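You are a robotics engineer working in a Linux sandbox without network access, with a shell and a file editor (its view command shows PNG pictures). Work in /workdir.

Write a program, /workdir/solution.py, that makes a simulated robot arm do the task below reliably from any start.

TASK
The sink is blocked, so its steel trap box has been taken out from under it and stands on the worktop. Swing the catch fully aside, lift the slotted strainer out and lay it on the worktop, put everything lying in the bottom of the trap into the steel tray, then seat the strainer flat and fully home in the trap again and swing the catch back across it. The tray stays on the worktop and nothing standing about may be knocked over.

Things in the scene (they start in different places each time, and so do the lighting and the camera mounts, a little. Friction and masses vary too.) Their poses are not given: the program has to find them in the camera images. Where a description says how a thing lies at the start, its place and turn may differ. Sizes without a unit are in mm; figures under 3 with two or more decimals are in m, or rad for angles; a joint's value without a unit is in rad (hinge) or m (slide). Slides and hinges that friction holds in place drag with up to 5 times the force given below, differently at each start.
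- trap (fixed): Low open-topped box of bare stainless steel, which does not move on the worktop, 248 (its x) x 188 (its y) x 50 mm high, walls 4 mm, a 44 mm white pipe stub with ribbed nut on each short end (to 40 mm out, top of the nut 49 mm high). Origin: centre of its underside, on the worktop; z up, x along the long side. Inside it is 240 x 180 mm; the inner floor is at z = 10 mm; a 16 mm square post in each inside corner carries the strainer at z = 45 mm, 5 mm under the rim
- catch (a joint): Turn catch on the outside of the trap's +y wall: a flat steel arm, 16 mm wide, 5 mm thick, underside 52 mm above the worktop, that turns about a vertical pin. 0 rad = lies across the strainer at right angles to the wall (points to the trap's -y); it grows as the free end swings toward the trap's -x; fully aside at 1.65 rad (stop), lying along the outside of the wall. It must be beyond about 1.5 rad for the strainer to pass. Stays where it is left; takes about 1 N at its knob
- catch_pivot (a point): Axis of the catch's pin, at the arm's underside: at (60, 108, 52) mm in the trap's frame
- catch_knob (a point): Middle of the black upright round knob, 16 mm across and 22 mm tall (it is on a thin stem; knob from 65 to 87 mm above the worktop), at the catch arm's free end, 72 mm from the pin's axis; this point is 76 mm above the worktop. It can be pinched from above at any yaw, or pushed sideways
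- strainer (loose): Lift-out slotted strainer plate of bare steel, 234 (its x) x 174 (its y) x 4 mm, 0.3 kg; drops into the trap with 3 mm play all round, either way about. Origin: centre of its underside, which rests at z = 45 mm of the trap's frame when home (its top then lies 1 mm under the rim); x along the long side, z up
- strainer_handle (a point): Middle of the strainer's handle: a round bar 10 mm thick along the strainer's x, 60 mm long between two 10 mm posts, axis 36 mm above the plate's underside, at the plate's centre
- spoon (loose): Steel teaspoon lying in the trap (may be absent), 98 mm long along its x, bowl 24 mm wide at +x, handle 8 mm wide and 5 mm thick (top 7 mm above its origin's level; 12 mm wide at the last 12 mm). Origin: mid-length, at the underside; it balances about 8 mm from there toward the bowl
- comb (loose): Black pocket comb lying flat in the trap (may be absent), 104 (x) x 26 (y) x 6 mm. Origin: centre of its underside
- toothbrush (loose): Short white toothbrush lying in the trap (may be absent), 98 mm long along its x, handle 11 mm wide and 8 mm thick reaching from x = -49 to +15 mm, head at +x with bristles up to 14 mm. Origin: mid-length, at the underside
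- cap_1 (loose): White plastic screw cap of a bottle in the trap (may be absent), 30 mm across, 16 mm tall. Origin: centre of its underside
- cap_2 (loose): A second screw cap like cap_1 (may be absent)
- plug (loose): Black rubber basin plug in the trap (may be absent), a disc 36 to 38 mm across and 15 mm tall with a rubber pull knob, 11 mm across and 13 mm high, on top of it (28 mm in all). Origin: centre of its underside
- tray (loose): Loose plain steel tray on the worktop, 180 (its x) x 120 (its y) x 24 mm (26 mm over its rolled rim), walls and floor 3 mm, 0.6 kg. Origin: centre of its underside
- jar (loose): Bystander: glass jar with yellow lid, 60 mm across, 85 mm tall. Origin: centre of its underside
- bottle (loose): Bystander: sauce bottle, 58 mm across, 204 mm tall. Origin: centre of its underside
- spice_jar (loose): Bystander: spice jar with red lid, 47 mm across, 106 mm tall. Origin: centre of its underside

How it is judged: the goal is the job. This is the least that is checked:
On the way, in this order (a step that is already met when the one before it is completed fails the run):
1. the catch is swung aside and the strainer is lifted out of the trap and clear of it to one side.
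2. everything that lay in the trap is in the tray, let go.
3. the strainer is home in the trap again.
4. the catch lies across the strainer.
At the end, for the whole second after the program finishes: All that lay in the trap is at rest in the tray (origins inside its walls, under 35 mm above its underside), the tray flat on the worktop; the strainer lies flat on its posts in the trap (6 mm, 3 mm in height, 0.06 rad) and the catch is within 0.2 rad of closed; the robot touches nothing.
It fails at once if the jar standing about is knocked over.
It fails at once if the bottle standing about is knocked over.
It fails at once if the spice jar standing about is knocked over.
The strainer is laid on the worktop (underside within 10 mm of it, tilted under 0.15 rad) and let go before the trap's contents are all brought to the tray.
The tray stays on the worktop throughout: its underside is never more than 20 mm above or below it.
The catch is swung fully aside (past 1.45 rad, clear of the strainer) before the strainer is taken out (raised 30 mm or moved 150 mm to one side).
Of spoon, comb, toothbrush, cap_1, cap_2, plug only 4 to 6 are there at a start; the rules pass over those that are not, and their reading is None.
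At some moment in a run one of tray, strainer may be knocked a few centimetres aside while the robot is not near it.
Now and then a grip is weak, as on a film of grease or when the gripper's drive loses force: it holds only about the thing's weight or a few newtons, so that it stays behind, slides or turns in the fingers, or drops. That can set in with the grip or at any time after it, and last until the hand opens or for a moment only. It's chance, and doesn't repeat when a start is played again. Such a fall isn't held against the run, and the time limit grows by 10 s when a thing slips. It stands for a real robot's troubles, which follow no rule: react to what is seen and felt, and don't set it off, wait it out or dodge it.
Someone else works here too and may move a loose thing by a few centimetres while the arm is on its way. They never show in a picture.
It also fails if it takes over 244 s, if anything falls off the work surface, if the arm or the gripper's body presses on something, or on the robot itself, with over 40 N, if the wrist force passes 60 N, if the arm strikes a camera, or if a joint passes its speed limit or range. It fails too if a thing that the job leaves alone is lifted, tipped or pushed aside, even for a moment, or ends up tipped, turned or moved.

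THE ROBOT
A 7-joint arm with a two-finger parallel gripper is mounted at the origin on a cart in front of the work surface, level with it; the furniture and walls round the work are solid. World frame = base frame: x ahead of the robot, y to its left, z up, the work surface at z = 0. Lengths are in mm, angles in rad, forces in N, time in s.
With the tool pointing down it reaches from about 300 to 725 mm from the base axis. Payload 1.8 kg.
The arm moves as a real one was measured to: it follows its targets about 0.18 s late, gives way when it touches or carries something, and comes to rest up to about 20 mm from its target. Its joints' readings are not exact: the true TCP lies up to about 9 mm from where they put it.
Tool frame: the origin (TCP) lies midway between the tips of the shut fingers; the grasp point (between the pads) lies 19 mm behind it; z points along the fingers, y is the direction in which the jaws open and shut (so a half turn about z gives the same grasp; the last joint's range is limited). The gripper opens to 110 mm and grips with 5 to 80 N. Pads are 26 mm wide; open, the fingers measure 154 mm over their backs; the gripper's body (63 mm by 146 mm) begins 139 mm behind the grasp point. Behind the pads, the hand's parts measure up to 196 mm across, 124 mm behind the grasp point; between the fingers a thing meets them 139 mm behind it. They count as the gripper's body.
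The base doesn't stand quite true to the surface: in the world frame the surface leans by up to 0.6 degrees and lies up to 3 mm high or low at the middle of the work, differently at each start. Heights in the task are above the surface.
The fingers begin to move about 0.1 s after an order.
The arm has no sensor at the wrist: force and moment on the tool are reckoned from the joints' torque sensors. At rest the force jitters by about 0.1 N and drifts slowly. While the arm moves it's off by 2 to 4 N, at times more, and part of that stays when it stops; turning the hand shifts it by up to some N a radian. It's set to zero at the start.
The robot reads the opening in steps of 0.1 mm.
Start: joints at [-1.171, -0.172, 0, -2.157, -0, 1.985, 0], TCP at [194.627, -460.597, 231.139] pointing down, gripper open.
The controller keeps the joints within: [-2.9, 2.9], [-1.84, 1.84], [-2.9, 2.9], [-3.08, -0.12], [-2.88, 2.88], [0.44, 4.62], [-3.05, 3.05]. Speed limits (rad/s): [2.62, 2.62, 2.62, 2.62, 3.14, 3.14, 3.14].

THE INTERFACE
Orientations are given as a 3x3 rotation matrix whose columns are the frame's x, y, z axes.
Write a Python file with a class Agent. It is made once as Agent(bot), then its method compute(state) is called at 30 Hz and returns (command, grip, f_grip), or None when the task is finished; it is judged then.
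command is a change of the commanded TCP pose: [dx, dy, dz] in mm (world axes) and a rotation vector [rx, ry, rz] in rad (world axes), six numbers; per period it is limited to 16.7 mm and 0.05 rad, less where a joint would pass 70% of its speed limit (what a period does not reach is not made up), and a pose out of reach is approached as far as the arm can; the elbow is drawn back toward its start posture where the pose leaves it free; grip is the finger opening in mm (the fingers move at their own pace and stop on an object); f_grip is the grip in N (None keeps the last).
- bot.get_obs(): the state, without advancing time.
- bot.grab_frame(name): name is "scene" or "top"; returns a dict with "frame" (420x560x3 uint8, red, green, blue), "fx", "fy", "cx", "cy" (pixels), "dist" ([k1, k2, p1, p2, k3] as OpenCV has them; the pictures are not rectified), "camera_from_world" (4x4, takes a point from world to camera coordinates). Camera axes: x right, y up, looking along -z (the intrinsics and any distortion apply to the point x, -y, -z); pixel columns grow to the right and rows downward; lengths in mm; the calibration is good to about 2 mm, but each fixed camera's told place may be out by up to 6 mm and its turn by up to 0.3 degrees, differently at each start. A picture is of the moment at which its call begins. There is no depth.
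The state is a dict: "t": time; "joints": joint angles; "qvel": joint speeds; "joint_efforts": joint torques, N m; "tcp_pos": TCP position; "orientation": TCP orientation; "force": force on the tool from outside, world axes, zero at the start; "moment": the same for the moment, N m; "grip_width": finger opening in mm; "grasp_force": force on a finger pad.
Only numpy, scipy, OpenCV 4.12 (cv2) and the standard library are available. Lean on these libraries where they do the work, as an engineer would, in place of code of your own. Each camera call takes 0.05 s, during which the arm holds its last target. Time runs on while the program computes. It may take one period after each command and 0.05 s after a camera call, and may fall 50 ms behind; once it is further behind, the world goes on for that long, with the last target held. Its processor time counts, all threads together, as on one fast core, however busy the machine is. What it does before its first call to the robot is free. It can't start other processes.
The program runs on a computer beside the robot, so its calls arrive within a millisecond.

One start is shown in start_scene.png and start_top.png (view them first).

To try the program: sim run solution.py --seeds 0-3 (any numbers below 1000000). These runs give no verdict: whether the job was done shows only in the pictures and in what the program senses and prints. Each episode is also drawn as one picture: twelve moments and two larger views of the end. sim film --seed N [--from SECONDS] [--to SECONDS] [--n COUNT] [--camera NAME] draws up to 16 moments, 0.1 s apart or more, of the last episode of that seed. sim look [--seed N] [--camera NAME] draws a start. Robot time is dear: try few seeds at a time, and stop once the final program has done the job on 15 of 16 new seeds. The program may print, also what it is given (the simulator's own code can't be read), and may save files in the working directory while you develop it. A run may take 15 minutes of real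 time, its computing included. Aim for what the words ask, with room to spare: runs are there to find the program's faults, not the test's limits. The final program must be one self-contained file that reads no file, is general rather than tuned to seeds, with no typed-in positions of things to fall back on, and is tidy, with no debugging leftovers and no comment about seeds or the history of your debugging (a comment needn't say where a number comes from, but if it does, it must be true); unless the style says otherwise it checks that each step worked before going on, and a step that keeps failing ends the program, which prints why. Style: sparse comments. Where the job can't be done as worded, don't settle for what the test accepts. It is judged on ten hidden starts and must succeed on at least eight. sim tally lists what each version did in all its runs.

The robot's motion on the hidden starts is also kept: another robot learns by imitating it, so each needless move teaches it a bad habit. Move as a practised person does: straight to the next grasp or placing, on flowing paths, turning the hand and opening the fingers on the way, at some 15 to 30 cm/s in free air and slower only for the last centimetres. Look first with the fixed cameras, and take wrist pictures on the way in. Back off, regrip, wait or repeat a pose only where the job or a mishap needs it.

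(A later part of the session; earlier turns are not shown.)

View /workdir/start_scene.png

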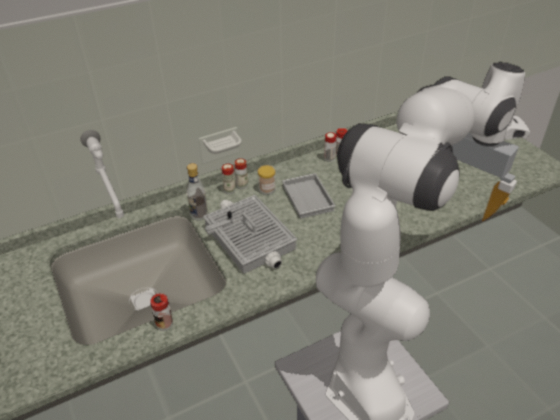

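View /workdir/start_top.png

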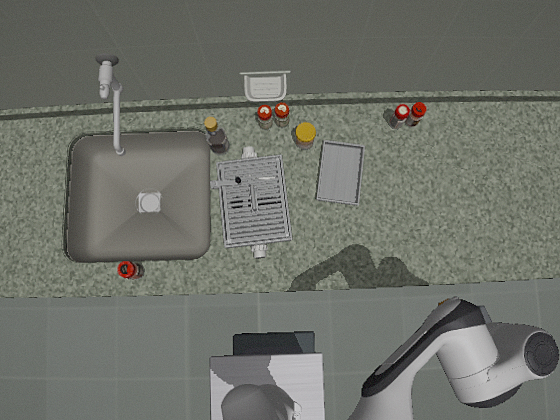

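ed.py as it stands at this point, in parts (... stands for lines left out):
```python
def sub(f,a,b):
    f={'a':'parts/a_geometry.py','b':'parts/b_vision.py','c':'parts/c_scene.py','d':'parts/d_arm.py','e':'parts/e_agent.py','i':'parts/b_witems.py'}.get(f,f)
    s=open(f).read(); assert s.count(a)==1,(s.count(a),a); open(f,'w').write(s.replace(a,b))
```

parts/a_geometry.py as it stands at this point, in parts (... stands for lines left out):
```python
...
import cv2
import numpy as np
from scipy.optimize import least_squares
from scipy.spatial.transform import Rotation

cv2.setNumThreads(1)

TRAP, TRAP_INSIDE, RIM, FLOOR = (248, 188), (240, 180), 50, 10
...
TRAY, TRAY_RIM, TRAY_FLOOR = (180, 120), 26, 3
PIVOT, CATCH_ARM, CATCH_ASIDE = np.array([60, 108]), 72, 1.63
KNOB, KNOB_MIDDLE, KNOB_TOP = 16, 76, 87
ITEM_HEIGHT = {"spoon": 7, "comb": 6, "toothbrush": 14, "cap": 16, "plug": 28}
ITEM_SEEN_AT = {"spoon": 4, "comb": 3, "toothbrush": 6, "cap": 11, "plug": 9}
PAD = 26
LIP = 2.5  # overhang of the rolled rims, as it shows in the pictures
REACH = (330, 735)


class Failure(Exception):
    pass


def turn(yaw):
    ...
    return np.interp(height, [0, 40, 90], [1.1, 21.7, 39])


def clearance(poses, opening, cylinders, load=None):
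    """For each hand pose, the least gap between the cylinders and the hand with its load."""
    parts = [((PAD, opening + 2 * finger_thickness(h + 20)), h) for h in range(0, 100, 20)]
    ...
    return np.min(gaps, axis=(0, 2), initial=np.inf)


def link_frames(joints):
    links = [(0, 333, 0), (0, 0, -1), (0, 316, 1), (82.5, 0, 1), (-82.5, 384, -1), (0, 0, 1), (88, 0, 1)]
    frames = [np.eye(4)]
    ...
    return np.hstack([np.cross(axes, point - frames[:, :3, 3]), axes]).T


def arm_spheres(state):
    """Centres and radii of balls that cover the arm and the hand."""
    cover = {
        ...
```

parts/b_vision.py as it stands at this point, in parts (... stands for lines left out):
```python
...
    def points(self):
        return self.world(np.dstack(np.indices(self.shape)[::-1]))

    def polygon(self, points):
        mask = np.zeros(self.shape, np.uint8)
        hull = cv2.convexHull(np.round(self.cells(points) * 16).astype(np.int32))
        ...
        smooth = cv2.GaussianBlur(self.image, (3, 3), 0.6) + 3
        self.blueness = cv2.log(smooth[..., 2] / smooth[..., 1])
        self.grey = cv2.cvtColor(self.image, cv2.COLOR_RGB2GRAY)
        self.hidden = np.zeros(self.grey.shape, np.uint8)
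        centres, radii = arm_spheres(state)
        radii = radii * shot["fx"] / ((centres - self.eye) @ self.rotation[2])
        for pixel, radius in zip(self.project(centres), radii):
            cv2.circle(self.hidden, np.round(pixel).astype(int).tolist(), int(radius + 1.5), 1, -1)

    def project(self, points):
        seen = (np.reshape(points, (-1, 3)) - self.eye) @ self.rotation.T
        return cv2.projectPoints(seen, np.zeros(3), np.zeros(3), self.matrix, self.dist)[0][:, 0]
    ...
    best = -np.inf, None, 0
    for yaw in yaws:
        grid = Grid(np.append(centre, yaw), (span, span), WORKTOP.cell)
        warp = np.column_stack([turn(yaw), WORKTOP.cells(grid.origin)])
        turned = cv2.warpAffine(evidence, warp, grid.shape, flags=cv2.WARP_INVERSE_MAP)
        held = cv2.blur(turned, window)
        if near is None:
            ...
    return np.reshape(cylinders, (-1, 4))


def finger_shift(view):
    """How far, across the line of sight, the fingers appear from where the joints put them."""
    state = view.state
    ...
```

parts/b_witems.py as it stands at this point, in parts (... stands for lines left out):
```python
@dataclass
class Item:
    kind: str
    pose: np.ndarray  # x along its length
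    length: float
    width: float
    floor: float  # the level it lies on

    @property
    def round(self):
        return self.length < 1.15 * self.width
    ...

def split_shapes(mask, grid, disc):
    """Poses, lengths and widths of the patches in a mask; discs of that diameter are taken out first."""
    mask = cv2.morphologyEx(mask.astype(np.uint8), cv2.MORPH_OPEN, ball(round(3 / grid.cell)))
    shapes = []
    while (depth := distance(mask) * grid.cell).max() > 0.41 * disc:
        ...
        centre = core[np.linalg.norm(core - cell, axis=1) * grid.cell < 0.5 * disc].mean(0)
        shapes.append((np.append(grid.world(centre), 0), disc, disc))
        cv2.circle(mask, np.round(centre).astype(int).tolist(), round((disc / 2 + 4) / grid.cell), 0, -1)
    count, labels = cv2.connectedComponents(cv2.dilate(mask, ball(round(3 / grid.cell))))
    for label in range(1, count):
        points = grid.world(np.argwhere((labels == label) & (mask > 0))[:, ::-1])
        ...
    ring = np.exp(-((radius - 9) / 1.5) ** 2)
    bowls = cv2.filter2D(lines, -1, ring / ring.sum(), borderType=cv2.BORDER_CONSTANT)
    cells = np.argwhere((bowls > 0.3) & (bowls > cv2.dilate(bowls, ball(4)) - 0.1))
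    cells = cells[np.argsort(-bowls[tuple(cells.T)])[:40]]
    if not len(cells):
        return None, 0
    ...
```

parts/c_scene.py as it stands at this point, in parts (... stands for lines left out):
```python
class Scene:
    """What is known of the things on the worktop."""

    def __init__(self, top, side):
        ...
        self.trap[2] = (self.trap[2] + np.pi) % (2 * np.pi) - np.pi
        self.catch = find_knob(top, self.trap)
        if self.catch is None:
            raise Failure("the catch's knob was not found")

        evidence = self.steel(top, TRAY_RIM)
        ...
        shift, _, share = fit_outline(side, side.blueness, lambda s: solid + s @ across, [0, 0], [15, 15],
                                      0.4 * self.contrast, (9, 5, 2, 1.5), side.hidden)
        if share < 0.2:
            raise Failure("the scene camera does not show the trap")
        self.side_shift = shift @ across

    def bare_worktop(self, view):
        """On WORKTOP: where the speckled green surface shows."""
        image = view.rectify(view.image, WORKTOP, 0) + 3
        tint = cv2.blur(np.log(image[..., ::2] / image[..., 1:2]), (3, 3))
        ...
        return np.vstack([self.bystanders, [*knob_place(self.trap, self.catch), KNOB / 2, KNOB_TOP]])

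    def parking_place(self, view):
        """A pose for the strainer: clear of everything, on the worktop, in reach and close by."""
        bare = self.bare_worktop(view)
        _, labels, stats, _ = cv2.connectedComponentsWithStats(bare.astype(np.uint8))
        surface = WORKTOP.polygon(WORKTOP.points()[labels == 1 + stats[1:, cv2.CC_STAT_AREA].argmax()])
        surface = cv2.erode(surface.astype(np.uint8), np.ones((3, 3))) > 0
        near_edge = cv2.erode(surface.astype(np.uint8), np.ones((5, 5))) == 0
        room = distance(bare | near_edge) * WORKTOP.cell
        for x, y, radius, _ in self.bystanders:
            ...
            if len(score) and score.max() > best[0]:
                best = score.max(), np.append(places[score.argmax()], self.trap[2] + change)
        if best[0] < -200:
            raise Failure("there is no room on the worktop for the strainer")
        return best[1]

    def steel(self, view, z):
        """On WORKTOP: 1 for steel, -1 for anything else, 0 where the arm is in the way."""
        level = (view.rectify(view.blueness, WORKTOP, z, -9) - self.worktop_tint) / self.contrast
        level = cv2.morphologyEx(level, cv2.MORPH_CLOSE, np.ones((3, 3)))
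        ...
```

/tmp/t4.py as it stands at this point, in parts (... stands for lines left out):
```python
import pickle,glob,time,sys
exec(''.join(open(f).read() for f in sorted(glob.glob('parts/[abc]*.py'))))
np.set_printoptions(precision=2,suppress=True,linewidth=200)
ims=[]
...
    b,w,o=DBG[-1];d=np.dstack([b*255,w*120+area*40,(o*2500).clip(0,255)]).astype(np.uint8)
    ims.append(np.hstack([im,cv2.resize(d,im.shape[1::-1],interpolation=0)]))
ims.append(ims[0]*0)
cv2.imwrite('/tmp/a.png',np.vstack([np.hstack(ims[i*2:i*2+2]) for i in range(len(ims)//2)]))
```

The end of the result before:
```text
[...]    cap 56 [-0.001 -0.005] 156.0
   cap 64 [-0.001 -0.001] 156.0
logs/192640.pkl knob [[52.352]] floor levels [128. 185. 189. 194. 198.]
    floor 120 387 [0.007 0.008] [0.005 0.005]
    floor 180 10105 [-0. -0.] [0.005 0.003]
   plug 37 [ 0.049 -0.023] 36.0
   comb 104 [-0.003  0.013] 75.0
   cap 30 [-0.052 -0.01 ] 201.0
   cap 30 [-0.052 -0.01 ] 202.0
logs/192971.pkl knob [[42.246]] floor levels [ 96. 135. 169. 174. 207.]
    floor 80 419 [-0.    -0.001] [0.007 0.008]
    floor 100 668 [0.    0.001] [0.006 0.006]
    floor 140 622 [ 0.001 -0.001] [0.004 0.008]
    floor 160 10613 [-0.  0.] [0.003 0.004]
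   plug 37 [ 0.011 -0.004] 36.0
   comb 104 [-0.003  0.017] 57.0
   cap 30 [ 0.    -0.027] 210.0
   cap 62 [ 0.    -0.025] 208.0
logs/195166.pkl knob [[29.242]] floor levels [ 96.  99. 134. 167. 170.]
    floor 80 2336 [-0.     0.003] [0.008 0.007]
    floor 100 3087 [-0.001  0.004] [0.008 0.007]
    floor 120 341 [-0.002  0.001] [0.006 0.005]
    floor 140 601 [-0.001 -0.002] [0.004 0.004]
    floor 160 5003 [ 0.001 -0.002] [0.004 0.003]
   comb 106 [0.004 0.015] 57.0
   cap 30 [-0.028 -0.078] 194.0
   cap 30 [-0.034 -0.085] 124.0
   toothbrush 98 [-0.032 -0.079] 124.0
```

```bash
cd /workdir; python3 - <<'E'
from ed import sub
# ---------- geometry
s=open('parts/a_geometry.py').read()
s=s.replace('from scipy.spatial.transform import Rotation\n','from scipy.spatial.transform import Rotation\nfrom scipy.special import ndtr\n')
s=s.replace('REACH = (330, 735)\n','')
s=s.replace('''class Failure(Exception):
    pass
''','''class Mishap(Exception):
    """A step went wrong and may be tried again."""


class Failure(Exception):
    """The job cannot go on."""
''')
a=s.index('def clearance(');b=s.index('def link_frames')
s=s[:a]+'''def walls(pose, size, top):
    """A box's walls as a row of upright cylinders [x, y, radius, top]."""
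    corners = rectangle(pose, np.subtract(size, 2))
    points = np.vstack([np.linspace(a, b, int(np.linalg.norm(b - a) / 12), endpoint=False)
                        for a, b in zip(corners, np.roll(corners, 1, 0))])
    return np.column_stack([points, np.tile([3, top], (len(points), 1))])


def clearance(poses, opening, cylinders, load=None):
    """The gap between the hand, with its load, and each cylinder; one row per hand pose."""
    levels = [0, 8, 16, 24, 32, 42, 55, 75, 95]
    parts = [((PAD, opening + 2 * finger_thickness(top)), bottom) for bottom, top in zip(levels, levels[1:])]
    parts += [((44, opening + 86), 95), ((63, 146), 158)]
    if load is not None:
        parts.append((load, -4))
    poses = np.reshape(poses, (-1, 1, 4))
    dx, dy = np.moveaxis(cylinders[:, :2] - poses[..., :2], -1, 0)
    c, s = np.cos(poses[..., 3]), np.sin(poses[..., 3])
    x, y, above = np.abs(c * dx + s * dy), np.abs(c * dy - s * dx), poses[..., 2] - cylinders[:, 3]
    gap = np.full(x.shape, np.inf)
    for (length, width), bottom in parts:
        u, v = x - length / 2, y - width / 2
        beside = np.sqrt(np.maximum(u, 0) ** 2 + np.maximum(v, 0) ** 2) + np.minimum(np.maximum(u, v), 0)
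        gap = np.minimum(gap, np.maximum(beside - cylinders[:, 2], 3 * (above + bottom) if bottom > 0 else above + bottom))
    return gap


'''.replace('3 * (above + bottom) if bottom > 0 else above + bottom','above + bottom')+s[b:]
a=s.index('def arm_spheres')
s=s[:a]+'''ARM_BALLS = {
    0: [(0, 0, -100, 110), (0, 0, 0, 135)],
    2: [(0, 0, -160, 80), (0, 0, -80, 80), (40, 0, -20, 90)],
    3: [(0, 0, -55, 75), (0, 0, 0, 80), (0, 0, 55, 75), (-55, 55, 20, 80)],
    4: [(0, 0, -270, 72), (0, 10, -220, 72), (0, 45, -170, 62), (0, 70, -120, 55), (0, 75, -60, 60),
        (0, 70, 0, 65), (0, 0, 0, 68)],
    6: [(0, 0, -55, 60), (0, 0, 0, 60), (0, 0, 60, 60), (45, 45, 85, 50), (45, -45, 85, 50)],
}
HAND_BALLS = {6: [(0, 48, 150, 55), (0, -48, 150, 55), (0, 48, 200, 50), (0, -48, 200, 50),
                  (0, 30, 260, 40), (0, -30, 260, 40), (0, 0, 315, 42)]}


'''
s=s.replace('def link_frames','''def reachable_yaw(yaw, now, place):
    """The hand's yaw, but for half turns, that needs least turning and suits the last joint's range."""
    middle = np.arctan2(place[1], place[0])
    return nearest_turn(yaw, np.clip(now, middle - 1.05, middle + 1.05))


def link_frames''')
open('parts/a_geometry.py','w').write(s)
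# ---------- vision
s=open('parts/b_vision.py').read()
a=s.index('        self.hidden = np.zeros');b=s.index('    def project(')
s=s[:a]+'''        self.behind_arm = self.silhouette(ARM_BALLS)
        self.hidden = self.behind_arm | self.silhouette(HAND_BALLS)

    def silhouette(self, balls):
        """Where the robot is in the picture, given balls [x, y, z, radius] that cover its links."""
        frames = link_frames(self.state["joints"])
        balls = np.array([(*(frames[i] @ [x, y, z, 1])[:3], r) for i in balls for x, y, z, r in balls[i]])
        radii = balls[:, 3] * self.matrix[0, 0] / ((balls[:, :3] - self.eye) @ self.rotation[2])
        mask = np.zeros(self.grey.shape, np.uint8)
        for pixel, radius in zip(self.project(balls[:, :3]), radii):
            cv2.circle(mask, np.round(pixel).astype(int).tolist(), int(radius + 1.5), 1, -1)
        return mask

    def across(self, point):
        """Two unit vectors at right angles to the line of sight."""
        return np.linalg.svd((point - self.eye)[None])[2][1:]

'''+s[b:]
a=s.index('def finger_shift')
s=s[:a]+'''def outside(corners, pixels):
    """Signed distance of pixels from the convex hull of the corners."""
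    hull = cv2.convexHull(corners.astype(np.float32))[:, 0]
    normals = (np.roll(hull, -1, 0) - hull)[:, ::-1] * [1, -1]
    normals /= np.linalg.norm(normals, axis=1, keepdims=True)
    return (pixels @ normals.T - (hull * normals).sum(1)).max(1)


def finger_shift(view, empty):
    """How far, across the line of sight, the open fingers appear from where the joints put them.

    `empty` is an earlier view of the same place. Returns two directions and the shifts, or None.
    """
    state = view.state
    across = view.across(state["tcp_pos"])
    orange, behind = (v.image @ np.float32([1, -0.5, -0.5]) for v in (view, empty))
    behind[empty.hidden > 0] = 0

    def fingers(heights, shift, breadth=PAD - 0.4):
        corners = np.array([[[a * breadth / 2, side * (state["grip_width"] / 2 + back), -h] for h in heights
                             for a in (-1, 1) for back in (1.1, finger_thickness(h) + 0.01)] for side in (-1, 1)])
        return corners @ state["orientation"].T + state["tcp_pos"] + shift @ across

    shift = fit_outline(view, orange, lambda s: fingers((0, 80), s), [0, 0], [12, 12], 14, (7, 4), view.behind_arm)[0]
    pixels = np.mgrid[-32:33, -36:14].reshape(2, -1).T + view.project(fingers([0], shift)).mean(0).round()
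    tips, roots = (np.min([outside(view.project(f), pixels) for f in solid], axis=0)
                   for solid in (fingers((0, 55), shift), fingers((90, 150), shift, 40)))
    pixels = pixels[(tips < 3.5) & (roots > 2)]
    pixels = pixels[sample(view.behind_arm, pixels[None])[0] == 0]
    if len(pixels) < 200:
        return None
    seen, behind = sample(orange, pixels[None])[0], sample(behind, pixels[None])[0]

    def misfit(shift):
        cover = np.minimum(sum(ndtr(-outside(view.project(f), pixels) / 1.05) for f in fingers((0, 40, 90), shift)), 1)
        layers = np.column_stack([cover, 1 - cover, (1 - cover) * behind])
        return layers @ np.linalg.lstsq(layers, seen, rcond=None)[0] - seen

    fit = least_squares(lambda s: misfit(s - 100), shift + 100, loss="soft_l1", f_scale=4, diff_step=1e-3, xtol=3e-4)
    return (across, fit.x - 100) if fit.fun.std() < 0.45 * seen.std() else None


'''
open('parts/b_vision.py','w').write(s)
# ---------- items
s=open('parts/b_witems.py').read()
s=s.replace('''    floor: float  # the level it lies on
''','''    floor: float  # the level it lies on
    whole: bool = True  # seen in full, with room round it
''').replace('@dataclass\n','@dataclass(eq=False)\n')
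s=s.replace('cv2.MORPH_OPEN, ball(round(3 / grid.cell)))','cv2.MORPH_OPEN, ball(1))').replace('cv2.dilate(mask, ball(round(3 / grid.cell)))','cv2.dilate(mask, ball(2))')
s=s.replace('> 280:','> 300:')
a=s.index('    cells = cells[np.argsort');b=s.index('DBG = []')
s=s[:a]+'''    cells = cells[np.argsort(-bowls[tuple(cells.T)])[:30]]
    if not len(cells):
        return None
    yaws = np.arange(0, 2 * np.pi, 0.03)
    probes = np.array([x + 1j * y for y in (-5, 5, -13, 13) for x in range(-82, -14, 5)]) * np.exp(1j * yaws[:, None])
    probes = np.dstack([probes.real, probes.imag]) @ grid.axes / grid.cell ** 2
    seen = sample(lines, (cells[:, None, None, ::-1] + probes).reshape(len(cells), -1, 2))
    seen = seen.reshape(len(cells), len(yaws), 4, -1).mean(-1)
    rings = bowls[tuple(cells.T)]
    scores = rings[:, None] + 1.5 * (seen[..., :2].mean(-1) - seen[..., 2:].mean(-1))
    i, j = np.unravel_index(scores.argmax(), scores.shape)
    DBG.append((rings[i], scores[i, j]))
    if rings[i] < 0.55 or scores[i, j] < 0.98:
        return None
    pose = np.append(grid.world(cells[i, ::-1]) - turn(yaws[j]) @ [37, 0], yaws[j])
    return Item("spoon", pose, *ITEM_SIZE["spoon"], floor)


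def make_item(view, kind, pose, length, width, floor):
    """An item from a patch that was measured on the level 8 mm above its floor."""
    if length > 85:
        length, width = ITEM_SIZE[kind]
    place = view.cast(at_height(pose[:2], floor + 8), floor + ITEM_SEEN_AT[kind])
    return Item(kind, np.append(place, pose[2]), length, width, floor)


def find_items(view, grid, area, floor, black_level, steel_level):
    """The things lying on a steel floor, within `area` of the grid."""
    image = view.rectify(view.image, grid, floor + 8)
    bright = cv2.morphologyEx(cv2.GaussianBlur(image.max(-1), (0, 0), 0.8), cv2.MORPH_OPEN, ball(2))
    lit = max(steel_level, np.percentile(bright[area], 85))
    black = (bright < 0.73 * black_level + 0.27 * lit) & area
    black = cv2.morphologyEx(black.astype(np.uint8), cv2.MORPH_OPEN, ball(2))
    black = cv2.morphologyEx(black, cv2.MORPH_CLOSE, ball(2))

    # White plastic differs from steel in tint, and where that is faint, in brightness.
    rest = area & (cv2.dilate(black, ball(3)) == 0)
    image = cv2.GaussianBlur(image, (0, 0), 1.4) + 3
    tint = np.log(image[..., ::2] / image[..., 1:2])
    glow = 0.15 * np.maximum(np.log(image.max(-1) / lit) - 0.06, 0)
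    odd = np.linalg.norm(np.dstack([tint - np.median(tint[rest], axis=0), glow]), axis=-1) * rest
    white = odd > np.maximum(2.8 / np.minimum(bright + 1, 175), 0.5 * cv2.dilate(odd, ball(4)))

    items = [make_item(view, kinds[int(length > 60)], pose, length, width, floor)
             for mask, disc, kinds in ((black, 37, ("plug", "comb")), (white, 30, ("cap", "toothbrush")))
             for pose, length, width in split_shapes(mask, grid, disc)]
    usable = cv2.erode(area.astype(np.uint8), ball(2))
    for item in items:
        for x, y, radius, _ in item.cylinders():
            cv2.circle(usable, np.round(grid.cells([x, y])).astype(int).tolist(), round((radius + 7) / grid.cell), 0, -1)
    DBG.append((black, white, odd))
    spoon = find_spoon(view, grid, usable, floor)
    return items + [spoon] if spoon else items


'''+s[b:]
open('parts/b_witems.py','w').write(s)
sub('a','ITEM_HEIGHT =','ITEM_SIZE = {"spoon": (98, 9), "comb": (104, 26), "toothbrush": (98, 11), "cap": (30, 30), "plug": (37, 37)}\nITEM_HEIGHT =')
E
cat > parts/c_scene.py <<'E'
class Scene:
    """What is known of the things on the worktop."""

    def __init__(self, top, side):
        self.points = WORKTOP.points()
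        reach = np.linalg.norm(self.points, axis=-1)
        near = (reach > 400) & (reach < 735) & (self.points[..., 0] > 350) & self.visible(top, WORKTOP, 0)
        blueness = cv2.medianBlur(top.rectify(top.blueness, WORKTOP, 0), 5)
        self.worktop_tint, steel_tint = np.percentile(blueness[near], [30, 93])
        self.contrast = steel_tint - self.worktop_tint
        self.bystanders = find_bystanders(top)

        steel = self.steel(top, RIM)
        trap = self.find_box(top, steel, "trap", TRAP, RIM)
        # Only one long side carries the catch's bracket.
        bracket = rectangle(np.append(PIVOT, 0), (10, 10))
        self.trap = max([trap, trap - [0, 0, np.pi]], key=lambda way: steel[WORKTOP.polygon(to_world(way, bracket))].mean())
        self.catch = find_knob(top, self.trap)
        if self.catch is None:
            raise Failure("the catch's knob was not found")
        self.tray = self.find_box(top, np.where(self.trap_patch(top, TRAY_RIM), -1, self.steel(top, TRAY_RIM)), "tray", TRAY, TRAY_RIM)
        self.free = self.bare_worktop(top) | self.patch(top, box(self.tray, np.add(TRAY, 24), 0, TRAY_RIM), 0)

        self.strainer, self.parked = self.trap.copy(), False
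        self.items, self.floor_checked = [], False
        self.in_tray = []  # in the tray's frame
        self.strays_possible = False
        self.floor_grid = Grid(self.trap, np.add(TRAP, 2), 1.5)
        bright = top.image.max(-1)
        self.black_level = sample(bright, top.project(at_height(knob_place(self.trap, self.catch), KNOB_TOP))[None])[0, 0]
        self.steel_level = np.percentile(top.rectify(bright, Grid(self.trap, PLATE, 2), RIM), 75)

        # The scene camera is moved so that it agrees with the top camera about the trap.
        solid = box(self.trap, TRAP, 0, RIM, LIP)[None]
        across = side.across(solid[0].mean(0))
        shift, _, share = fit_outline(side, side.blueness, lambda s: solid + s @ across, [0, 0], [15, 15],
                                      0.4 * self.contrast, (9, 5, 2, 1.5), side.hidden)
        if share < 0.15:
            raise Failure("the scene camera does not show the trap")
        self.side_shift, self.first_side_view = shift @ across, side

    @staticmethod
    def visible(view, grid, z):
        return view.rectify(view.hidden, grid, z, outside=1) == 0

    @staticmethod
    def patch(view, corners, z, grid=WORKTOP):
        """The cells of a grid at level z that a convex solid covers in the picture."""
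        return grid.polygon(view.cast(corners, z))

    def trap_patch(self, view, z):
        stubs = box(self.trap, (TRAP[0] + 88, 52), 0, RIM)
        return self.patch(view, box(self.trap, np.add(TRAP, 12), 0, RIM), z) | self.patch(view, stubs, z)

    def steel(self, view, z):
        """On WORKTOP: 1 for steel, -1 for anything else, 0 where the arm is in the way."""
        level = (view.rectify(view.blueness, WORKTOP, z, outside=-9) - self.worktop_tint) / self.contrast
        level = cv2.morphologyEx(level, cv2.MORPH_CLOSE, np.ones((3, 3)))
        return np.clip((level - 0.58) * 5, -1, 1) * self.visible(view, WORKTOP, z)

    def bare_worktop(self, view):
        """On WORKTOP: where the speckled green surface shows."""
        image = view.rectify(view.image, WORKTOP, 0) + 3
        tint = cv2.blur(np.log(image[..., ::2] / image[..., 1:2]), (3, 3))
        shade = cv2.GaussianBlur(np.log(image[..., 1]), (0, 0), 0.8)
        speckle = cv2.blur(np.minimum(np.abs(shade - cv2.blur(shade, (7, 7))), 0.03), (9, 9))
        alike = np.abs(tint[..., 1] - self.worktop_tint) < 0.3 * self.contrast
        alike &= np.abs(tint[..., 0] - np.median(tint[alike, 0])) < 0.04
        bare = alike & (speckle > 0.6 * np.median(speckle[alike])) & self.visible(view, WORKTOP, 0)
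        return cv2.medianBlur(bare.astype(np.uint8), 5) > 0

    def fit_box(self, view, pose, size, bottom, top):
        feature, lip = view.blueness, LIP
        if size == PLATE:
            feature, lip = cv2.morphologyEx(feature, cv2.MORPH_CLOSE, np.ones((4, 4)).astype(np.uint8)[:3, :3], iterations=2), 0
        return fit_outline(view, feature, lambda p: box(p, size, bottom, top, lip)[None], pose, [8, 8, 0.08],
                           0.35 * self.contrast, (4, 2, 1.5), view.hidden)

    def find_box(self, view, evidence, name, size, top):
        pose, held = best_rectangle(evidence, size)
        pose, _, share = self.fit_box(view, pose, size, 0, top)
        if held < 0.6 or share < 0.35:
            raise Failure(f"the {name} was not found")
        return pose

    def refind(self, view, pose, size, top, other):
        """Where a steel thing lies now, if enough of it shows, and whether it was seen in full."""
        evidence = self.steel(view, top)
        evidence[self.trap_patch(view, top) | self.patch(view, other, top)] = 0
        rough, held = best_rectangle(evidence, size, pose)
        gain = held - evidence[WORKTOP.polygon(rectangle(pose, size))].mean()
        fitted, error, share = self.fit_box(view, rough if gain > 0.04 else pose, size, 0, top)
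        if share > 0.55 and error[:2].max() < 1:
            return fitted, True
        return (fitted if gain > 0.06 and share > 0.15 else pose), False

    def track_tray(self, view):
        """Follows the tray; returns whether it has been moved."""
        before = self.tray
        self.tray = self.refind(view, before, TRAY, TRAY_RIM, self.strainer_solid(view))[0]
        moved = np.abs(rectangle(self.tray, TRAY) - rectangle(before, TRAY)).max() > 6
        self.strays_possible |= moved and bool(self.in_tray)
        return moved

    def strainer_solid(self, view):
        return box(self.strainer, np.add(PLATE, 12), 0, PLATE_THICK) if self.parked else box(self.trap, TRAP, 0, RIM)

    def track_strainer(self, view):
        """Follows the strainer on the worktop; returns whether it was seen in full."""
        self.strainer, full = self.refind(view, self.strainer, PLATE, PLATE_THICK, box(self.tray, np.add(TRAY, 12), 0, TRAY_RIM))
        return full

    def find_fallen_strainer(self, view, near):
        level = RIM if rectangle_gap(to_local(self.trap, near[:2]), TRAP) < 0 else TRAY_RIM
        evidence = self.steel(view, level)
        evidence[self.trap_patch(view, level) | self.patch(view, box(self.tray, np.add(TRAY, 10), 0, TRAY_RIM), level)] = 0
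        self.strainer = best_rectangle(evidence, PLATE, near)[0]
        self.parked = self.gap_round_strainer(self.strainer) > 2
        if self.parked:
            self.track_strainer(view)

    def gap_round_strainer(self, pose):
        rims = np.vstack([walls(self.trap, TRAP, RIM), walls(self.tray, TRAY, TRAY_RIM), self.stubs()])
        return (rectangle_gap(to_local(pose, rims[:, :2]), PLATE) - rims[:, 2]).min()

    def stubs(self):
        return np.array([[*to_world(self.trap, [side * (TRAP[0] / 2 + 20), 0]), 23, RIM] for side in (-1, 1)])

    def fixtures(self):
        """The trap, its catch and the tray, as upright cylinders."""
        posts = np.column_stack([to_world(self.trap, POSTS), np.tile([11, SEAT], (4, 1))])
        knob = [*knob_place(self.trap, self.catch), KNOB / 2, KNOB_TOP]
        return np.vstack([walls(self.trap, TRAP, RIM), posts, self.stubs(), knob, walls(self.tray, TRAY, TRAY_RIM)])

    def parking_place(self):
        """A pose for the strainer: clear of everything, on the worktop, in reach and close by."""
        _, labels, stats, _ = cv2.connectedComponentsWithStats(self.free.astype(np.uint8))
        surface = WORKTOP.polygon(self.points[labels == 1 + stats[1:, cv2.CC_STAT_AREA].argmax()])
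        near_edge = cv2.erode(surface.astype(np.uint8), np.ones((7, 7))) == 0
        room = distance(self.free | near_edge) * WORKTOP.cell
        room = np.minimum(room, rectangle_gap(to_local(self.tray, self.points), np.add(TRAY, 4 * LIP)))
        for x, y, radius, _ in self.bystanders:
            room = np.minimum(room, np.hypot(self.points[..., 0] - x, self.points[..., 1] - y) - radius - 15)
        inside = (distance(surface) - distance(~surface) - 1) * WORKTOP.cell
        worth = np.dstack([np.interp(room, [0, 12, 25, 60], [-300, -50, -12, 0]),
                           np.interp(inside, [-60, -25, 0, 30], [-300, -45, -12, 0])]).astype(np.float32)
        best = -200, None
        for change in np.linspace(-np.pi / 2, np.pi / 2, 17):
            yaw = self.trap[2] + change
            grid = Grid(np.append(self.trap[:2], yaw), (1400, 1400), 6)
            turned = cv2.warpAffine(worth, grid.warp(WORKTOP), grid.shape, flags=cv2.WARP_INVERSE_MAP, borderValue=(-300, -300))
            score = cv2.erode(turned, np.ones((PLATE[1] // 6 + 2, PLATE[0] // 6 + 2))).sum(-1)
            cells = np.argwhere(score > best[0])
            places = grid.world(cells[:, ::-1])
            score = (score[tuple(cells.T)] - 6 * abs(change) - 0.03 * np.linalg.norm(places - self.trap[:2], axis=1)
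                     + np.interp(np.linalg.norm(places, axis=1), [350, 420, 700, 740, 770, 785], [-300, 0, 0, -10, -28, -300]))
            if len(score) and score.max() > best[0]:
                best = score.max(), np.append(places[score.argmax()], yaw)
        if best[1] is None:
            raise Failure("there is no room on the worktop for the strainer")
        return best[1]

    def survey(self, view):
        """Brings the list of things still to be fetched up to date, as far as the view allows."""
        grid, level = self.floor_grid, FLOOR + 8
        floor = self.patch(view, at_height(rectangle(self.trap, np.subtract(TRAP_INSIDE, 4)), FLOOR), level, grid)
        floor &= self.patch(view, at_height(rectangle(self.trap, np.subtract(TRAP_INSIDE, 6)), RIM), level, grid)
        for post in to_world(self.trap, POSTS):
            floor &= ~self.patch(view, box(np.append(post, self.trap[2]), (20, 20), FLOOR, SEAT), level, grid)
        area = floor & self.visible(view, grid, level)
        self.floor_checked |= area.sum() > 0.985 * floor.sum()
        found = self.find_strays(view) if self.strays_possible else []
        if area.sum() > 0.15 * floor.sum():
            found += find_items(view, grid, area, FLOOR, self.black_level, self.steel_level)

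        def in_view(item):
            corners = rectangle(item.pose, (item.length + 8, item.width + 8))
            rim = np.vstack([np.linspace(a, b, 6) for a, b in zip(corners, np.roll(corners, 1, 0))])
            return not sample(view.hidden, view.project(at_height(rim, item.floor + 8))[None]).any()

        def same(a, b):
            return a.kind == b.kind == "spoon" or np.linalg.norm(a.pose[:2] - b.pose[:2]) < 25

        for item in found:
            item.whole = in_view(item)
        # A spoon can fade in a shadow, so it is not struck off for not showing.
        kept = [old for old in self.items if old.whole and (old.kind == "spoon" or not in_view(old))
                and not any(new.whole and same(new, old) for new in found)]
        self.items = kept + [new for new in found if not any(same(new, old) for old in kept)]

    def find_strays(self, view):
        """Things that have fallen on the worktop round the trap and the tray."""
        grid = Grid(np.append((self.trap[:2] + self.tray[:2]) / 2, 0), (600, 800), 2)
        area = cv2.erode(self.free.astype(np.uint8), np.ones((3, 3)))
        area = cv2.warpAffine(area, grid.warp(WORKTOP), grid.shape[::-1], flags=cv2.WARP_INVERSE_MAP) > 0
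        area &= self.visible(view, grid, 8) & ~self.patch(view, self.strainer_solid(view), 8, grid)
        area &= ~self.patch(view, box(self.tray, np.add(TRAY, 14), 0, TRAY_RIM), 8, grid)
        bright = cv2.morphologyEx(view.rectify(view.image.max(-1), grid, 8), cv2.MORPH_OPEN, ball(1))
        level = (view.rectify(view.blueness, grid, 8) - self.worktop_tint) / self.contrast
        black = cv2.blur(bright, (3, 3)) < 1.25 * self.black_level + 6
        pale = (cv2.blur(level, (2, 2)) > 0.38) & (cv2.dilate(black.astype(np.uint8), ball(3)) == 0)
        strays = [make_item(view, kinds[int(length > 60)], pose, length, width, 0)
                  for mask, disc, kinds in ((black, 37, ("plug", "comb")), (pale, 30, ("cap", "toothbrush")))
                  for pose, length, width in split_shapes(mask & area, grid, disc) if length < 115 and width < 42]
        return strays

    def strainer_in_hand(self, view, expected):
        """Where the carried strainer's centre is, from its far edges in the scene camera, or None."""
        def solid(shift):
            place = np.append(to_world(expected, shift[:2]), expected[3])
            return box(place, PLATE, expected[2] + shift[2], expected[2] + shift[2] + PLATE_THICK)[None]

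        feature = cv2.morphologyEx(view.blueness, cv2.MORPH_CLOSE, np.ones((3, 3)))
        shift, error, share = fit_outline(view, feature, solid, [0, 0, 0], [15, 1.5, 3], 0.4 * self.contrast, (8, 4, 2, 1.5), view.hidden)
        DBG.append((shift, error, share))
        return shift if share > 0.1 and error[0] < 4 else None


E
python3 - <<'E'
from ed import sub
sub('b','''    def polygon(self''','''    def warp(self, source):
        """The affine map from this grid's cells to those of another."""
        return np.column_stack([source.axes.T @ self.axes / source.cell ** 2, source.cells(self.origin)])

    def polygon(self''')
sub('b','''        warp = np.column_stack([turn(yaw), WORKTOP.cells(grid.origin)])
        turned = cv2.warpAffine(evidence, warp, grid.shape''','''        turned = cv2.warpAffine(evidence, grid.warp(WORKTOP), grid.shape''')
sub('c','np.ones((4, 4)).astype(np.uint8)[:3, :3], iterations=2)','np.ones((5, 5)))')
s=open('parts/c_scene.py').read().replace('strainer_solid(view)','strainer_solid()').replace('strainer_solid(self, view)','strainer_solid(self)');open('parts/c_scene.py','w').write(s)
E
cat > /tmp/t4.py <<'E'
import pickle,glob,time,sys
exec(''.join(open(f).read() for f in sorted(glob.glob('parts/[abc]*.py'))))
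np.set_printoptions(precision=2,suppress=True,linewidth=200)
ims=[]
GT={'190869':(-1.55,.38),'188910':(-3.5,4.07),'195166':(-7.8,2.26),'192479':(-7.1,1.86)}
for f in sorted(glob.glob('logs/*')):
    L,P=pickle.load(open(f,'rb'));s=Scene(View(*P[0][1:]),View(*P[1][1:]))
    tops=[View(*p[1:]) for p in P[2:] if p[0]=='top'];v=tops[0];t=time.time();s.survey(v)
    print(f,round(time.time()-t,3),s.steel_level,s.floor_checked,DBG[-1] if len(DBG[-1])==2 else '',[(i.kind,round(i.length),round(i.width),i.whole) for i in s.items])
    G=Grid(s.trap,(250,190),.6);im=v.rectify(v.image,G,FLOOR+5,how=cv2.INTER_CUBIC)[...,::-1].clip(0,255).astype(np.uint8)
    for i in s.items:cv2.polylines(im,[G.cells(rectangle(i.pose,(i.length,i.width))).round().astype(int)],True,(0,0,255))
    b,w,o=[d for d in DBG if len(d)==3][-1];d=np.dstack([b*255,w*120,(o*2500).clip(0,255)]).astype(np.uint8)
    ims.append(np.hstack([im,cv2.resize(d,im.shape[1::-1],interpolation=0)]))
    sides=[View(*p[1:]) for p in P[2:] if p[0]=='scene']
    for w in sides:w.eye-=s.side_shift
    for w in sides[:2]:
        t=time.time();r=finger_shift(w,s.first_side_view);print('   sight',r and r[1]@r[0],round(time.time()-t,3))
    if r:
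      z=L[-1]['offset'][2];off=np.linalg.solve(np.vstack([r[0],[0,0,1]]),np.r_[-r[1],z]);print('   offset',off,f[5:11] in GT and L[-1]['offset'][:3]+np.r_[turn(s.trap[2])@GT[f[5:11]],0])
      g=[l for l in L if l['grasp_force']>40][0];gp=g['tcp_pos']-off;w=sides[2];p=w.state['tcp_pos']-off
      r=s.strainer_in_hand(w,np.r_[p[:2],p[2]-(gp[2]-45),s.trap[2]]);print('   inhand',DBG[-1],'expected x',-to_local(s.trap,gp[:2])[0].round(1),p[2].round())
    if len(tops)>2:
      l=[l for l in L if l['grasp_force']>40][-1];s.parked=True;s.strainer=np.r_[(l['tcp_pos']-off)[:2],l['ref'][3]];print('   released',s.strainer)
      for v in tops:t=time.time();print('     ',s.track_strainer(v),s.strainer,s.track_tray(v),s.tray,round(time.time()-t,3),s.find_strays(v))
ims.append(ims[0]*0)
cv2.imwrite('/tmp/a.png',np.vstack([np.hstack(ims[i*2:i*2+2]) for i in range(len(ims)//2)]))
E
python3 /tmp/t4.py | sed 's/np.float..//g;s/array//g'
```

View /tmp/a.png

```text
logs/188910.pkl 0.025 162.36768 True  [('plug', 37, 37, True), ('comb', 104, 26, True), ('cap', 30, 30, True), ('cap', 30, 30, True)]
   sight [-3.39  8.07 -8.41] 0.024
   sight [-4.62  7.39 -8.73] 0.021
   offset [  9.58 -10.31   3.63] [10.26 -8.65  3.63]
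   inhand (([-0.89,  0.62, -1.13]), ([3.2 , 1.26, 2.59]), (0.10884353741496598)) expected x -3.3 115.0
   released [445.78  45.88  -0.05]
      False [445.78  45.88  -0.05] False [ 548.01 -394.96    2.72] 0.042 [Item(kind='plug', pose=([ 792.5 , -462.29,    1.01]), length=(34.21449546040864), width=(13.727788254237428), floor=0, whole=True), Item(kind='plug', pose=([801.49, -15.16,   1.01]), length=(31.895771684480465), width=(15.934082847083737), floor=0, whole=True), Item(kind='plug', pose=([728.95,  96.3 ,  -2.64]), length=(48.60976074209544), width=(13.754104548211554), floor=0, whole=True)]
      False [445.78  45.88  -0.05] False [ 548.   -394.93    2.72] 0.047 [Item(kind='plug', pose=([ 793.12, -461.36,    1.06]), length=(36.97328765854332), width=(14.753412183958673), floor=0, whole=True), Item(kind='plug', pose=([801.1 , -15.47,   1.14]), length=(30.493588556525243), width=(15.734179196879454), floor=0, whole=True)]
      False [441.74  40.03  -0.06] False [ 547.99 -395.18    2.72] 0.046 [Item(kind='plug', pose=([ 793.49, -461.36,    1.  ]), length=(36.96778068820369), width=(14.890498568619467), floor=0, whole=True), Item(kind='plug', pose=([801.15, -15.72,   1.15]), length=(32.26916643722687), width=(16.53398746281131), floor=0, whole=True), Item(kind='plug', pose=([733.46,  82.78,   1.64]), length=(55.72582291151121), width=(36.5639827880517), floor=0, whole=True)]
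logs/190734.pkl 0.021 159.93945 False ((0.76822066), (1.0769271)) [('plug', 37, 37, True), ('comb', 104, 26, False), ('cap', 30, 30, True), ('toothbrush', 76, 11, False), ('spoon', 98, 9, False)]
   sight [-4.26  7.4  -8.31] 0.018
   sight [-4.96  6.74 -8.18] 0.012
   offset [ 9.38 -8.99  3.64] False
   inhand (([ 1.32,  0.83, -2.18]), ([2.01, 1.27, 1.85]), (0.23809523809523808)) expected x -1.8 96.0
logs/190869.pkl 0.026 173.40479 True ((0.94281054), (2.0863028)) [('plug', 37, 37, True), ('cap', 30, 30, True), ('toothbrush', 98, 11, True), ('spoon', 98, 9, True)]
   sight [-1.83  8.63 -6.38] 0.017
   sight [-4.02  8.13 -7.95] 0.019
   offset [  8.79 -10.48   3.14] [  7.11 -11.15   3.14]
   inhand (([-2.43,  0.06, -0.31]), ([2.18, 1.23, 1.84]), (0.2751677852348993)) expected x -0.5 95.0
   released [ 487.6  -514.8    -0.24]
      False [ 487.6  -514.8    -0.24] False [ 610.73 -321.93    2.83] 0.04 [Item(kind='cap', pose=([543.  ,  74.38,  -2.93]), length=(38.8776990629281), width=(12.812420849952314), floor=0, whole=True)]
      False [ 487.6  -514.8    -0.24] False [ 610.78 -321.92    2.82] 0.045 [Item(kind='cap', pose=([542.18,  74.29,  -2.95]), length=(40.44721315129276), width=(12.976061771079939), floor=0, whole=True)]
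      True [ 493.63 -512.38   -0.25] False [ 610.69 -322.25    2.82] 0.046 []
logs/191548.pkl 0.031 171.84375 True ((0.7892087), (1.6573074)) [('plug', 37, 37, True), ('cap', 30, 30, True), ('cap', 29, 14, True), ('spoon', 98, 9, True)]
   sight [-7.24 -0.96 -7.93] 0.031
   sight [-6.91  0.09 -7.31] 0.027
   offset [13.31 -2.99  1.23] False
   inhand (([10.04, -0.62,  1.36]), ([4.06, 1.09, 2.58]), (0.08823529411764706)) expected x 12.9 63.0
logs/191857.pkl 0.025 175.90723 True ((0.97875667), (1.9381626)) [('plug', 37, 37, True), ('comb', 104, 26, True), ('cap', 30, 30, True), ('cap', 30, 30, True), ('toothbrush', 98, 11, True), ('spoon', 98, 9, True)]
   sight [-0.71  4.97 -3.54] 0.018
   sight [-2.33  5.15 -4.99] 0.017
   offset [ 1.36 -4.63  5.98] False
   inhand (([-3.26, -0.  , -0.15]), ([3.8 , 1.5 , 2.92]), (0.04964539007092199)) expected x -6.6 74.0
logs/192479.pkl 0.026 151.01611 True ((0.87414503), (1.9581684)) [('plug', 37, 37, True), ('comb', 104, 26, True), ('cap', 30, 30, True), ('cap', 30, 30, True), ('toothbrush', 98, 11, True), ('spoon', 98, 9, True)]
   sight [-4.97  2.25 -6.53] 0.026
   sight [-6.09  0.32 -6.16] 0.021
   offset [ 6.38 -0.46  5.87] [ 4.29 -1.06  5.87]
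   inhand (([-7.26, -0.27,  0.13]), ([3.39, 1.15, 2.49]), (0.09722222222222222)) expected x -7.6 75.0
   released [ 478.72 -570.32   -0.16]
      False [ 478.72 -570.32   -0.16] True [ 527.1  -316.87    1.21] 0.047 [Item(kind='cap', pose=([563.4 ,  28.66,   3.05]), length=(40.02769799875536), width=(11.393038664677293), floor=0, whole=True)]
      False [ 478.72 -570.32   -0.16] False [ 527.67 -315.07    1.22] 0.04 [Item(kind='cap', pose=([562.83,  28.98,   3.07]), length=(38.05096024537389), width=(10.438061579120594), floor=0, whole=True)]
      True [ 474.5  -567.45   -0.17] False [ 526.86 -317.45    1.21] 0.041 []
logs/192640.pkl 0.017 187.9668 False  [('plug', 37, 37, True), ('comb', 104, 26, True), ('cap', 30, 30, True), ('cap', 30, 30, True)]
   sight [-6.05  0.17 -7.1 ] 0.019
   sight [-7.35 -0.08 -7.81] 0.02
   offset [12.   -1.93  3.45] False
   inhand (([-6.68,  0.88, -1.52]), ([2.82, 1.05, 2.26]), (0.30935251798561153)) expected x -4.1 93.0
logs/192971.pkl 0.028 171.8291 True ((0.81118935), (1.9511147)) [('plug', 37, 37, True), ('comb', 104, 26, True), ('cap', 30, 30, True), ('toothbrush', 98, 11, True), ('spoon', 98, 9, True)]
   sight [-1.81  4.4  -4.12] 0.023
   sight [-2.29  4.87 -4.48] 0.02
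   offset [ 3.95 -5.53  2.91] False
   inhand (([-26.18,   3.05,  -5.41]), ([3.37, 1.04, 2.56]), (0.14084507042253522)) expected x -4.9 82.0
   released [ 501.86 -557.61   -0.16]
      False [ 501.86 -557.61   -0.16] True [ 606.65 -318.6     1.97] 0.051 [Item(kind='cap', pose=([628.46,  69.38,   3.03]), length=(43.49003987819586), width=(16.53785436615227), floor=0, whole=True)]
      False [ 501.86 -557.61   -0.16] False [ 606.78 -318.5     1.97] 0.05 [Item(kind='cap', pose=([628.53,  69.39,   3.04]), length=(43.602431607100385), width=(16.571341227471446), floor=0, whole=True)]
      True [ 495.87 -553.87   -0.16] False [ 606.87 -318.46    1.97] 0.048 []
logs/195166.pkl 0.029 162.53442 True ((0.38209608), (0.6487385)) [('comb', 104, 26, True), ('cap', 30, 30, True), ('cap', 30, 30, True), ('toothbrush', 98, 11, True)]
   sight [-7.21 -2.22 -6.97] 0.026
   sight [-7.24 -3.07 -6.01] 0.021
   offset [8.77 2.32 4.54] [6.55 1.75 4.54]
   inhand (([-3.43, -0.19,  0.25]), ([2.99, 1.22, 2.1 ]), (0.14893617021276595)) expected x -5.1 75.0
   released [ 415.4  -607.75   -1.56]
      False [ 415.4  -607.75   -1.56] True [ 509.42 -376.55    2.29] 0.045 [Item(kind='cap', pose=([577.32,  35.  ,  -3.02]), length=(38.21841673181616), width=(9.242157339962763), floor=0, whole=True)]
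      False [ 415.4  -607.75   -1.56] False [ 509.21 -377.36    2.29] 0.046 [Item(kind='cap', pose=([578.19,  34.85,  -3.01]), length=(36.23084513200254), width=(9.600288164930943), floor=0, whole=True)]
      True [ 423.59 -600.24   -1.56] False [ 509.26 -377.6     2.3 ] 0.049 []
```

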